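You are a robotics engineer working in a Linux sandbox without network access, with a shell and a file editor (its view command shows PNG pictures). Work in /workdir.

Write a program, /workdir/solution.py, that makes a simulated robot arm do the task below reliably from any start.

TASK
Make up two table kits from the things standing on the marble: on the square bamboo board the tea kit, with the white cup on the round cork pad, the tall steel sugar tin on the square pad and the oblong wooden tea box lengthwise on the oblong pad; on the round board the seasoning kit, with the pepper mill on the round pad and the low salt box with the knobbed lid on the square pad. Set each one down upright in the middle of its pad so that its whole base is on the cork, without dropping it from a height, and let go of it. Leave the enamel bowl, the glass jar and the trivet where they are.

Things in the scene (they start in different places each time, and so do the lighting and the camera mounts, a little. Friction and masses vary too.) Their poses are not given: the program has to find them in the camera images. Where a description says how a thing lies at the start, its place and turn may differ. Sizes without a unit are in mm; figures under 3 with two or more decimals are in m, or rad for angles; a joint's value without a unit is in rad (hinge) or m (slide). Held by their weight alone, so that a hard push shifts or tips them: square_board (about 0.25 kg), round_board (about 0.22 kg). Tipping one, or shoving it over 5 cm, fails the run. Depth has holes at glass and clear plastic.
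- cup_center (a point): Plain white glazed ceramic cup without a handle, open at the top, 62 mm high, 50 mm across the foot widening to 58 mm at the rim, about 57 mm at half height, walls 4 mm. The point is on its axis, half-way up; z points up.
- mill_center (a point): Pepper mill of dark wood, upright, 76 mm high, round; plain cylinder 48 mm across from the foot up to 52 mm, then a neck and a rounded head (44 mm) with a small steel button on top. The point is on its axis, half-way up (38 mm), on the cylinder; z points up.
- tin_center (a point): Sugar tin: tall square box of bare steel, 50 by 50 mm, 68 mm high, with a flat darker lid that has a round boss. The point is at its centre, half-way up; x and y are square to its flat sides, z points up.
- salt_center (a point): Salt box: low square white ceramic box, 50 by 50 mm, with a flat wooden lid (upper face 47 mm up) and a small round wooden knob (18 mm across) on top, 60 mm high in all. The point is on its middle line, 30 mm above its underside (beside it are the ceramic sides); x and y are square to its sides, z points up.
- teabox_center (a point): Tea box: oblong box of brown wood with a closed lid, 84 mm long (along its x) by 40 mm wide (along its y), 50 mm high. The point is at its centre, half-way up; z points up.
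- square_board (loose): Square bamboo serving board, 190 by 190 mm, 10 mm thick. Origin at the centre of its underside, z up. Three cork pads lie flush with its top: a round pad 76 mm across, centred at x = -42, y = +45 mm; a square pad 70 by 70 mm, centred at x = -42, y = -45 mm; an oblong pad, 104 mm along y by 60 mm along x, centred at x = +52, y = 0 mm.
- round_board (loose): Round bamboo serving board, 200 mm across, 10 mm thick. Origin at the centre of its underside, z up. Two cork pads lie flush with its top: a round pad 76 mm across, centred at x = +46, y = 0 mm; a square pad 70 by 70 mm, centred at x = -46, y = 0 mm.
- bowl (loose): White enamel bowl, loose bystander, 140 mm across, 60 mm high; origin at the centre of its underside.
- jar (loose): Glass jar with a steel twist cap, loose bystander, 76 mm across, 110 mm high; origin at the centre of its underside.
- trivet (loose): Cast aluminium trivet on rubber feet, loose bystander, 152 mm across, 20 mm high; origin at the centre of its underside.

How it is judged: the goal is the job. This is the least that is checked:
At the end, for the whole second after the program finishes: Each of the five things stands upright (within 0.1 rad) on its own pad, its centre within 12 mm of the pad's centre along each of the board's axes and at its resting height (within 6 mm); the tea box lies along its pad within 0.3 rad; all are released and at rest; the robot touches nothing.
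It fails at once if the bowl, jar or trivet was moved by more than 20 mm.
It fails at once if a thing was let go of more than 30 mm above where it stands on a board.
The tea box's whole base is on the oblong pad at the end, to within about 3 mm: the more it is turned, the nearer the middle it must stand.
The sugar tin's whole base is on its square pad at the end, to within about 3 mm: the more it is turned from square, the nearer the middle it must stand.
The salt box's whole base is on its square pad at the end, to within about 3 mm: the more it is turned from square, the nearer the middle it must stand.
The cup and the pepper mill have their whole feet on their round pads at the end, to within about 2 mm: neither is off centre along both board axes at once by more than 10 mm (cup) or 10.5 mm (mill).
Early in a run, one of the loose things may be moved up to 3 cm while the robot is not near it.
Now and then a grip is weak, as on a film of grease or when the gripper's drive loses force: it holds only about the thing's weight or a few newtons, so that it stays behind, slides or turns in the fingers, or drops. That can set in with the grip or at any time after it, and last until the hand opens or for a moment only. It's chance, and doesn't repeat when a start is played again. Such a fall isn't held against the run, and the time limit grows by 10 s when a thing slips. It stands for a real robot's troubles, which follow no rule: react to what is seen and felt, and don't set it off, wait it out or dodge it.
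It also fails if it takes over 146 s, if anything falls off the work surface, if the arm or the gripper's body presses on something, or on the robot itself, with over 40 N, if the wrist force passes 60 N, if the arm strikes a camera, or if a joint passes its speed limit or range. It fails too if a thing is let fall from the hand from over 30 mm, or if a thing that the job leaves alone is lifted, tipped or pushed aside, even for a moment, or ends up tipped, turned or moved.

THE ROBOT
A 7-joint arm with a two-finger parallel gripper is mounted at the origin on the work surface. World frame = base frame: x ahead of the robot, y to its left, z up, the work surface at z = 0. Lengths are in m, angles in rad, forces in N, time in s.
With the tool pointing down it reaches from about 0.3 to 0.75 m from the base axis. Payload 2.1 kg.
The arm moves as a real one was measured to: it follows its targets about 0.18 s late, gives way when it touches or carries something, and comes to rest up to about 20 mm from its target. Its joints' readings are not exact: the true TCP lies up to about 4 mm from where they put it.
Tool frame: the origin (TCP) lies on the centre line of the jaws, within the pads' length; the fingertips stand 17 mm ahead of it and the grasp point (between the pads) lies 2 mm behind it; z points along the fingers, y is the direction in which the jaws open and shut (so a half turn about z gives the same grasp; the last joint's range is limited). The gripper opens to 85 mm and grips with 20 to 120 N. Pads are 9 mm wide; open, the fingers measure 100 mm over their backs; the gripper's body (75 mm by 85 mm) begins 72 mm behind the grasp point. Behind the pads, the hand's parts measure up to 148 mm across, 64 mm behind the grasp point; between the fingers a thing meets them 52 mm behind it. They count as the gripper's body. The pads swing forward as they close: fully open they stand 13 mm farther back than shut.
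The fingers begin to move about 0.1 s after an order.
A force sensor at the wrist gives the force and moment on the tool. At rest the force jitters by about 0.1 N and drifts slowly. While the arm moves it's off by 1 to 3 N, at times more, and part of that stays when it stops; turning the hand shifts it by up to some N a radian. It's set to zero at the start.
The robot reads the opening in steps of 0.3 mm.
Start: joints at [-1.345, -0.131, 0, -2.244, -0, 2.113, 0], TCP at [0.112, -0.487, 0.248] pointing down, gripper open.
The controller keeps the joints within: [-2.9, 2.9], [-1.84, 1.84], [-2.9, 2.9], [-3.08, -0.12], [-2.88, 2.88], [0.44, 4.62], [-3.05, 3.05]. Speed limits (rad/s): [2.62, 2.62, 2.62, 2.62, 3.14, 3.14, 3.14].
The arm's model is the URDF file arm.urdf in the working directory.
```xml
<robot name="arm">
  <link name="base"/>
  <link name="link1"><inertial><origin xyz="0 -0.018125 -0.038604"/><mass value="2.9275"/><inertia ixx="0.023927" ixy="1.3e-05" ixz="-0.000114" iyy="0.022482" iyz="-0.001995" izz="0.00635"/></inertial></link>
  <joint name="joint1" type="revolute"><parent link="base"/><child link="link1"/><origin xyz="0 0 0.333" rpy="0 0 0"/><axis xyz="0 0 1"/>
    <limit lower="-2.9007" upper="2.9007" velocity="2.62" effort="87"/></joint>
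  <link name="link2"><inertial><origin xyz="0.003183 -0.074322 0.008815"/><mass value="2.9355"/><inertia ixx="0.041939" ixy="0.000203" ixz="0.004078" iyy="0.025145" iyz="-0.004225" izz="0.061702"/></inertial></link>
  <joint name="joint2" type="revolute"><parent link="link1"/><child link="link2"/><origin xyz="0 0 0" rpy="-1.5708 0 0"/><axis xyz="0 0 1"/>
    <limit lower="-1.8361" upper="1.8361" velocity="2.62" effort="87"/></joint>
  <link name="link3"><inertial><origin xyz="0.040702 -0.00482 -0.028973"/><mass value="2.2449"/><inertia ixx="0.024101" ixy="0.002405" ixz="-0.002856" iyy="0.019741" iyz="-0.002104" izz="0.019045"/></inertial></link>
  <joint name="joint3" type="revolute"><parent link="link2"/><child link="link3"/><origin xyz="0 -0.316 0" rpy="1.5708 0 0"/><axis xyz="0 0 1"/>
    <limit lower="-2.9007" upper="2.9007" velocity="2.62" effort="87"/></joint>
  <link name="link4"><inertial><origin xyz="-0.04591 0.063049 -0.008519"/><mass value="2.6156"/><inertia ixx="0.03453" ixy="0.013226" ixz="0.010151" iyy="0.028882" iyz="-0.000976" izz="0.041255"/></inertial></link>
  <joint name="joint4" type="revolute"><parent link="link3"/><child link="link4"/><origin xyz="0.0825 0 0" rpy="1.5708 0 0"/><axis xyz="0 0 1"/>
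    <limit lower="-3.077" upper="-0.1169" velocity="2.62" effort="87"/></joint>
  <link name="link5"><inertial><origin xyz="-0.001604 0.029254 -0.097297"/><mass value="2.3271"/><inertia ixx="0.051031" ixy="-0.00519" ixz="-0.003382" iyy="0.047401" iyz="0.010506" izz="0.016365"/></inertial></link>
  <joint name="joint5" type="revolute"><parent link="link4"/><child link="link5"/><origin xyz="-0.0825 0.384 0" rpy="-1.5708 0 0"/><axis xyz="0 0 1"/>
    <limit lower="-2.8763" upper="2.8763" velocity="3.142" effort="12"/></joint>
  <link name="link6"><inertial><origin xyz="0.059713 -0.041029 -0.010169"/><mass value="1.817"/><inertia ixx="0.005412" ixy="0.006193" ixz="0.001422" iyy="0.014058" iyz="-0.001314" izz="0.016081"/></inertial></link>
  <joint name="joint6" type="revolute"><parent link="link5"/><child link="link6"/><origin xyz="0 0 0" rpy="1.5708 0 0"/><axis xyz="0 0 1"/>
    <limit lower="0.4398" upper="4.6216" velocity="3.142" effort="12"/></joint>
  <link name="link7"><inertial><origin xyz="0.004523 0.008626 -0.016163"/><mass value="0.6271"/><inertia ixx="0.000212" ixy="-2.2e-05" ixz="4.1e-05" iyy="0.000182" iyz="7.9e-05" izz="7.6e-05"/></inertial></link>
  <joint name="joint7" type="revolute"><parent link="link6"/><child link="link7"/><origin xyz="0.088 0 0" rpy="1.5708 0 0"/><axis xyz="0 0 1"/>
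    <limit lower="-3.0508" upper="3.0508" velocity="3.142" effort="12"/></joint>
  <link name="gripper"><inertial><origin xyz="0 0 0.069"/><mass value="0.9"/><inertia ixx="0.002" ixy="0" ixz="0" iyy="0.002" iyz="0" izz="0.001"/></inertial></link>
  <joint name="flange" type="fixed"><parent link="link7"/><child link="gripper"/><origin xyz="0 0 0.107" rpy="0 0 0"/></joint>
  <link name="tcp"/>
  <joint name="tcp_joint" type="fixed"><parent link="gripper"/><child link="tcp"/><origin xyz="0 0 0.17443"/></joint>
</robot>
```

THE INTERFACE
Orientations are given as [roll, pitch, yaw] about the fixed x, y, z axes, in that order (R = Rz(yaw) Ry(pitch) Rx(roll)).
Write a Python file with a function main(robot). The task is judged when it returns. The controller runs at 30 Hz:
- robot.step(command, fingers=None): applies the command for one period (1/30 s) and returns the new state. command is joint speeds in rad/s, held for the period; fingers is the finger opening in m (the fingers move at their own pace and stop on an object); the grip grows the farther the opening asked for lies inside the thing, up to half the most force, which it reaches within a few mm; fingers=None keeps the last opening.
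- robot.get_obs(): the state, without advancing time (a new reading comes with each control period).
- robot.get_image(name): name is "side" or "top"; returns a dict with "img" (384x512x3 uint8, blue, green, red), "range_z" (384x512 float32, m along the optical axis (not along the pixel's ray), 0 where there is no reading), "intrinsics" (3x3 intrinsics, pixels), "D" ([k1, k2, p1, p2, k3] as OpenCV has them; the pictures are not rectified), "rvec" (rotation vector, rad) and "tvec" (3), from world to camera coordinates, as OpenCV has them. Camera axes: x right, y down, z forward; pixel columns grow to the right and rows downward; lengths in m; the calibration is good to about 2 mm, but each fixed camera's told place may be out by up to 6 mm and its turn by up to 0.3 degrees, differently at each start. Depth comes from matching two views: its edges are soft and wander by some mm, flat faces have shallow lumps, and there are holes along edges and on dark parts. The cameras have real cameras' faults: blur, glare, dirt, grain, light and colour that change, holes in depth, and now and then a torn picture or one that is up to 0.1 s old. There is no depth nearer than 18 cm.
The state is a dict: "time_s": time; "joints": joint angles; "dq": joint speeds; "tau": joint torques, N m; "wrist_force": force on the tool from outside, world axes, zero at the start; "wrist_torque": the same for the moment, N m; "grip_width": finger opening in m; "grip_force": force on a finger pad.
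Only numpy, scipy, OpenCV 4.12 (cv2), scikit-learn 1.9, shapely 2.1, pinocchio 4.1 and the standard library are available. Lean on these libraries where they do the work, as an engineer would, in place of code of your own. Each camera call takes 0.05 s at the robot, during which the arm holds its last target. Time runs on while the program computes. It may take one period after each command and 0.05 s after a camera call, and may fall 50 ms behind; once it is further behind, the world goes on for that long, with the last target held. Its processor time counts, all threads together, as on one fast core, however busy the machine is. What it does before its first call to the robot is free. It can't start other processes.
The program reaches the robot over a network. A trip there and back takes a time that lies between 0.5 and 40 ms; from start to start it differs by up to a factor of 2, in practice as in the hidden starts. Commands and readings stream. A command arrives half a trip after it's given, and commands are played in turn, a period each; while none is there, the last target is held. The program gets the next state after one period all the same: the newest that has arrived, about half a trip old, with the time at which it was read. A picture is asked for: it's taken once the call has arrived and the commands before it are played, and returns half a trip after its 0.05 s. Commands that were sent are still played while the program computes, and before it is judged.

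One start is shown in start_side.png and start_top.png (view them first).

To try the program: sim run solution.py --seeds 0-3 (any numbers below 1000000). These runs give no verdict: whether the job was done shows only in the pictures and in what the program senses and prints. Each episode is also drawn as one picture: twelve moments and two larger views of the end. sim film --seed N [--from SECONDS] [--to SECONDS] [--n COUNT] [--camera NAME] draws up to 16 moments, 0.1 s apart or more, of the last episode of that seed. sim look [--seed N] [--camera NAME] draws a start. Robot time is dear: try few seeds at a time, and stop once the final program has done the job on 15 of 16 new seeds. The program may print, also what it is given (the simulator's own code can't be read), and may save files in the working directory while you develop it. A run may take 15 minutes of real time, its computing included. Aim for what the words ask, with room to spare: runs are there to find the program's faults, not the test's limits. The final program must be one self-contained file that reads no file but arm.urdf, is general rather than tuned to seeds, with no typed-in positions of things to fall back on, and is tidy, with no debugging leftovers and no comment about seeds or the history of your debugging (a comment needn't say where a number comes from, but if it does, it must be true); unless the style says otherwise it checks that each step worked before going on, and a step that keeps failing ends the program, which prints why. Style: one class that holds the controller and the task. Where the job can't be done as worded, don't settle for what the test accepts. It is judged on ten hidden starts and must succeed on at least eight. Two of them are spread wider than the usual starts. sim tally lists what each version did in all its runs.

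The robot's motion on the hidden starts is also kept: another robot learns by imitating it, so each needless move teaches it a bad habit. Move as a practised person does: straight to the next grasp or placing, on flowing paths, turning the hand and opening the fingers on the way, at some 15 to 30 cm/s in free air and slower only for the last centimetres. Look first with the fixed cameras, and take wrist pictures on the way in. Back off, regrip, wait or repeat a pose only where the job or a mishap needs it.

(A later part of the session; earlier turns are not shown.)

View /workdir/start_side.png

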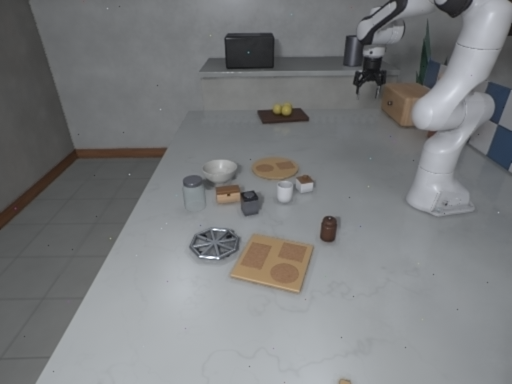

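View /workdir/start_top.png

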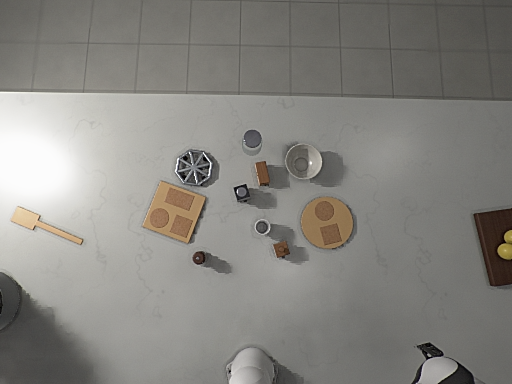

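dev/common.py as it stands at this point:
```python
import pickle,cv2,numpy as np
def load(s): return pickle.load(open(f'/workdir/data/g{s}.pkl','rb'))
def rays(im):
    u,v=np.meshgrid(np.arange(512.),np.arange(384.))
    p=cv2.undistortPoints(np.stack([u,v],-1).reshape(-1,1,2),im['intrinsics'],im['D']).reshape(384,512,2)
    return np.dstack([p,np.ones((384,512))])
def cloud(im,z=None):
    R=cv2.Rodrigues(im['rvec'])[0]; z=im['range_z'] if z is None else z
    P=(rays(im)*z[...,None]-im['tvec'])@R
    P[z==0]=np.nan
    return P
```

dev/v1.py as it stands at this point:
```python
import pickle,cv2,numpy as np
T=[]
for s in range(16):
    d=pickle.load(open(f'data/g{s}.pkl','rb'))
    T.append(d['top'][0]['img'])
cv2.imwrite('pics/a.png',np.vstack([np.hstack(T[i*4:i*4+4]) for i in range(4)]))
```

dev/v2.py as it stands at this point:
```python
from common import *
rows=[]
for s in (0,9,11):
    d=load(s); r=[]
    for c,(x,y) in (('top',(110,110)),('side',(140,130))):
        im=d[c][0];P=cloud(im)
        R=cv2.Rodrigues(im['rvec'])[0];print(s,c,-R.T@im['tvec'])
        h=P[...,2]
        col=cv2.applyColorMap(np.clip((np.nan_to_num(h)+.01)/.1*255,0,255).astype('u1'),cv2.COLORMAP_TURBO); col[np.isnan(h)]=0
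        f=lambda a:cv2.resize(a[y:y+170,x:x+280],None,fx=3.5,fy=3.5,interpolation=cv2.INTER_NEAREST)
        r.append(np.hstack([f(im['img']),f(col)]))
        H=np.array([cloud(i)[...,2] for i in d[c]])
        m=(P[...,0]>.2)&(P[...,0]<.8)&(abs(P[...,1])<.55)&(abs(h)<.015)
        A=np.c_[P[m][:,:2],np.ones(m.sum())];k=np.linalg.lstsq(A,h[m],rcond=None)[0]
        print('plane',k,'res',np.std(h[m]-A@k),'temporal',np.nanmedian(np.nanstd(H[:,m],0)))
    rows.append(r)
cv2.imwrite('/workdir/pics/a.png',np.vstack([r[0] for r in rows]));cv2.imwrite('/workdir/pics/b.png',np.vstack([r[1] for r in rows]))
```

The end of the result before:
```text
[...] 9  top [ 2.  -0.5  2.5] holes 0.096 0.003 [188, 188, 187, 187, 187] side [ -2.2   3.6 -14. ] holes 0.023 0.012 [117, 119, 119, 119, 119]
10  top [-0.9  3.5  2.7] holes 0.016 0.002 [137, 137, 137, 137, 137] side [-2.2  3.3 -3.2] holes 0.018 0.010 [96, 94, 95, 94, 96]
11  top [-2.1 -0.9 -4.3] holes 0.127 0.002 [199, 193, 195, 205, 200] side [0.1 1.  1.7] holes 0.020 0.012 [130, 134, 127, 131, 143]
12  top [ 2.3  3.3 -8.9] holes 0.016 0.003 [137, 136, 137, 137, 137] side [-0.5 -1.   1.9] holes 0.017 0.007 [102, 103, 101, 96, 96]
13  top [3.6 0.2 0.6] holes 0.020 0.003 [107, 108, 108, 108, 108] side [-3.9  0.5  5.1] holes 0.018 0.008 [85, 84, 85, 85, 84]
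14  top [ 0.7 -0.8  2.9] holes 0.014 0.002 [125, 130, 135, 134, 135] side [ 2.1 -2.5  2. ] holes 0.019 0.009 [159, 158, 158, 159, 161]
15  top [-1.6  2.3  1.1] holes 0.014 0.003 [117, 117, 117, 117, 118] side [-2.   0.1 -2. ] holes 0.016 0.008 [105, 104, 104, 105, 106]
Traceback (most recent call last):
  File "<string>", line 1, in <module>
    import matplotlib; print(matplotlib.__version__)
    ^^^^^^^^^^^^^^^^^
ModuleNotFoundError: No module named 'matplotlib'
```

```bash
cd /workdir; cat >> dev/common.py <<'E'
def plot(panels,fn,W=1800,H=200):
    out=[];cols=[(0,0,255),(0,150,0),(255,0,0),(0,160,200),(200,0,200),(150,150,0),(0,0,0)]
    for name,t,Y in panels:
        Y=np.asarray(Y,float).reshape(len(t),-1);a=np.full((H,W,3),255,'u1');lo,hi=np.nanmin(Y),np.nanmax(Y)+1e-9
        X=lambda t_:(t_-t[0])/(t[-1]-t[0])*(W-1);V=lambda y:H-5-(y-lo)/(hi-lo)*(H-10)
        for s in range(int(t[0])+1,int(t[-1])+1):
            cv2.line(a,(int(X(s)),0),(int(X(s)),H),(225,)*3);cv2.putText(a,str(s),(int(X(s)),H-3),0,.35,(90,)*3)
        cv2.line(a,(0,int(V(0))),(W,int(V(0))),(180,)*3)
        for i in range(Y.shape[1]): cv2.polylines(a,[np.c_[X(t),V(np.nan_to_num(Y[:,i]))].astype('i4')],False,cols[i%7],1,cv2.LINE_AA)
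        cv2.putText(a,f'{name} [{lo:.4g},{hi:.4g}]',(5,15),0,.5,(0,0,0));a[-1]=0;out.append(a)
    cv2.imwrite(fn,np.vstack(out))
def ortho(im,img,z,x0,x1,y0,y1,res):
    X,Y=np.meshgrid(np.arange(x0,x1,res),np.arange(y0,y1,res),indexing='ij')
    uv=cv2.projectPoints(np.stack([X,Y,X*0+z],-1).reshape(-1,3),im['rvec'],im['tvec'],im['intrinsics'],im['D'])[0].reshape(*X.shape,2).astype('f4')
    return cv2.remap(img,uv,None,cv2.INTER_CUBIC)
E
cat > dev/v4.py <<'E'
from common import *
import pinocchio as pin
m=pin.buildModelFromUrdf('arm.urdf');d=m.createData();F=m.getFrameId('tcp')
log,pics=pickle.load(open('data/i0.pkl','rb'))
qt=np.array([l[0] for l in log]);g=lambda k:np.array([l[1][k] for l in log]);t=g('time_s');q=g('joints')
def fk(q):
    pin.framesForwardKinematics(m,d,q);return d.oMf[F].translation.copy()
pt=np.array([fk(x) for x in qt]);p=np.array([fk(x) for x in q])
plot([('dqt',t,np.gradient(qt,axis=0)*30),('dq',t,g('dq')),('qt-q',t,qt-q),('p-pt(-6)',t[6:],(p[6:]-pt[:-6])*1e3),('F',t,g('wrist_force')),('M',t,g('wrist_torque')),('w',t,np.c_[g('grip_width'),[l[2] for l in log]]),('gf',t,g('grip_force'))],'pics/a.png')
print(np.round(np.diff(t)[105:125],4))
cv2.imwrite('pics/b.png',np.vstack([np.hstack([p[c]['img'] for p in pics[i:i+4]]) for i in (0,4) for c in (1,2)]))
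O=[]
for s in range(6):
    dd=load(s);im=dd['top'][0];img=np.mean([i['img'] for i in dd['top']],0).astype('f4')
    o=ortho(im,img,0,-.1,1,-.9,.9,.003).mean(2);o=np.log(o+5);O.append(np.clip((o-cv2.GaussianBlur(o,(0,0),6))*1500+128,0,255))
cv2.imwrite('pics/c.png',np.vstack([np.hstack(O[:3]),np.hstack(O[3:])]))
E
python3 dev/v4.py
```

View /workdir/pics/a.png

View /workdir/pics/b.png

View /workdir/pics/c.png

```text
[0.0333 0.0333 0.0334 0.0333 0.0333 0.0334 0.0333 0.0333 0.1417 0.0333
 0.0334 0.0333 0.0333 0.0334 0.0333 0.0333 0.0334 0.0333 0.0333 0.0334]
/workdir/dev/v4.py:15: RuntimeWarning: invalid value encountered in log
  o=ortho(im,img,0,-.1,1,-.9,.9,.003).mean(2);o=np.log(o+5);O.append(np.clip((o-cv2.GaussianBlur(o,(0,0),6))*1500+128,0,255))
[ WARN:0@0.576] global loadsave.cpp:1063 imwrite_ Unsupported depth image for selected encoder is fallbacked to CV_8U.
```

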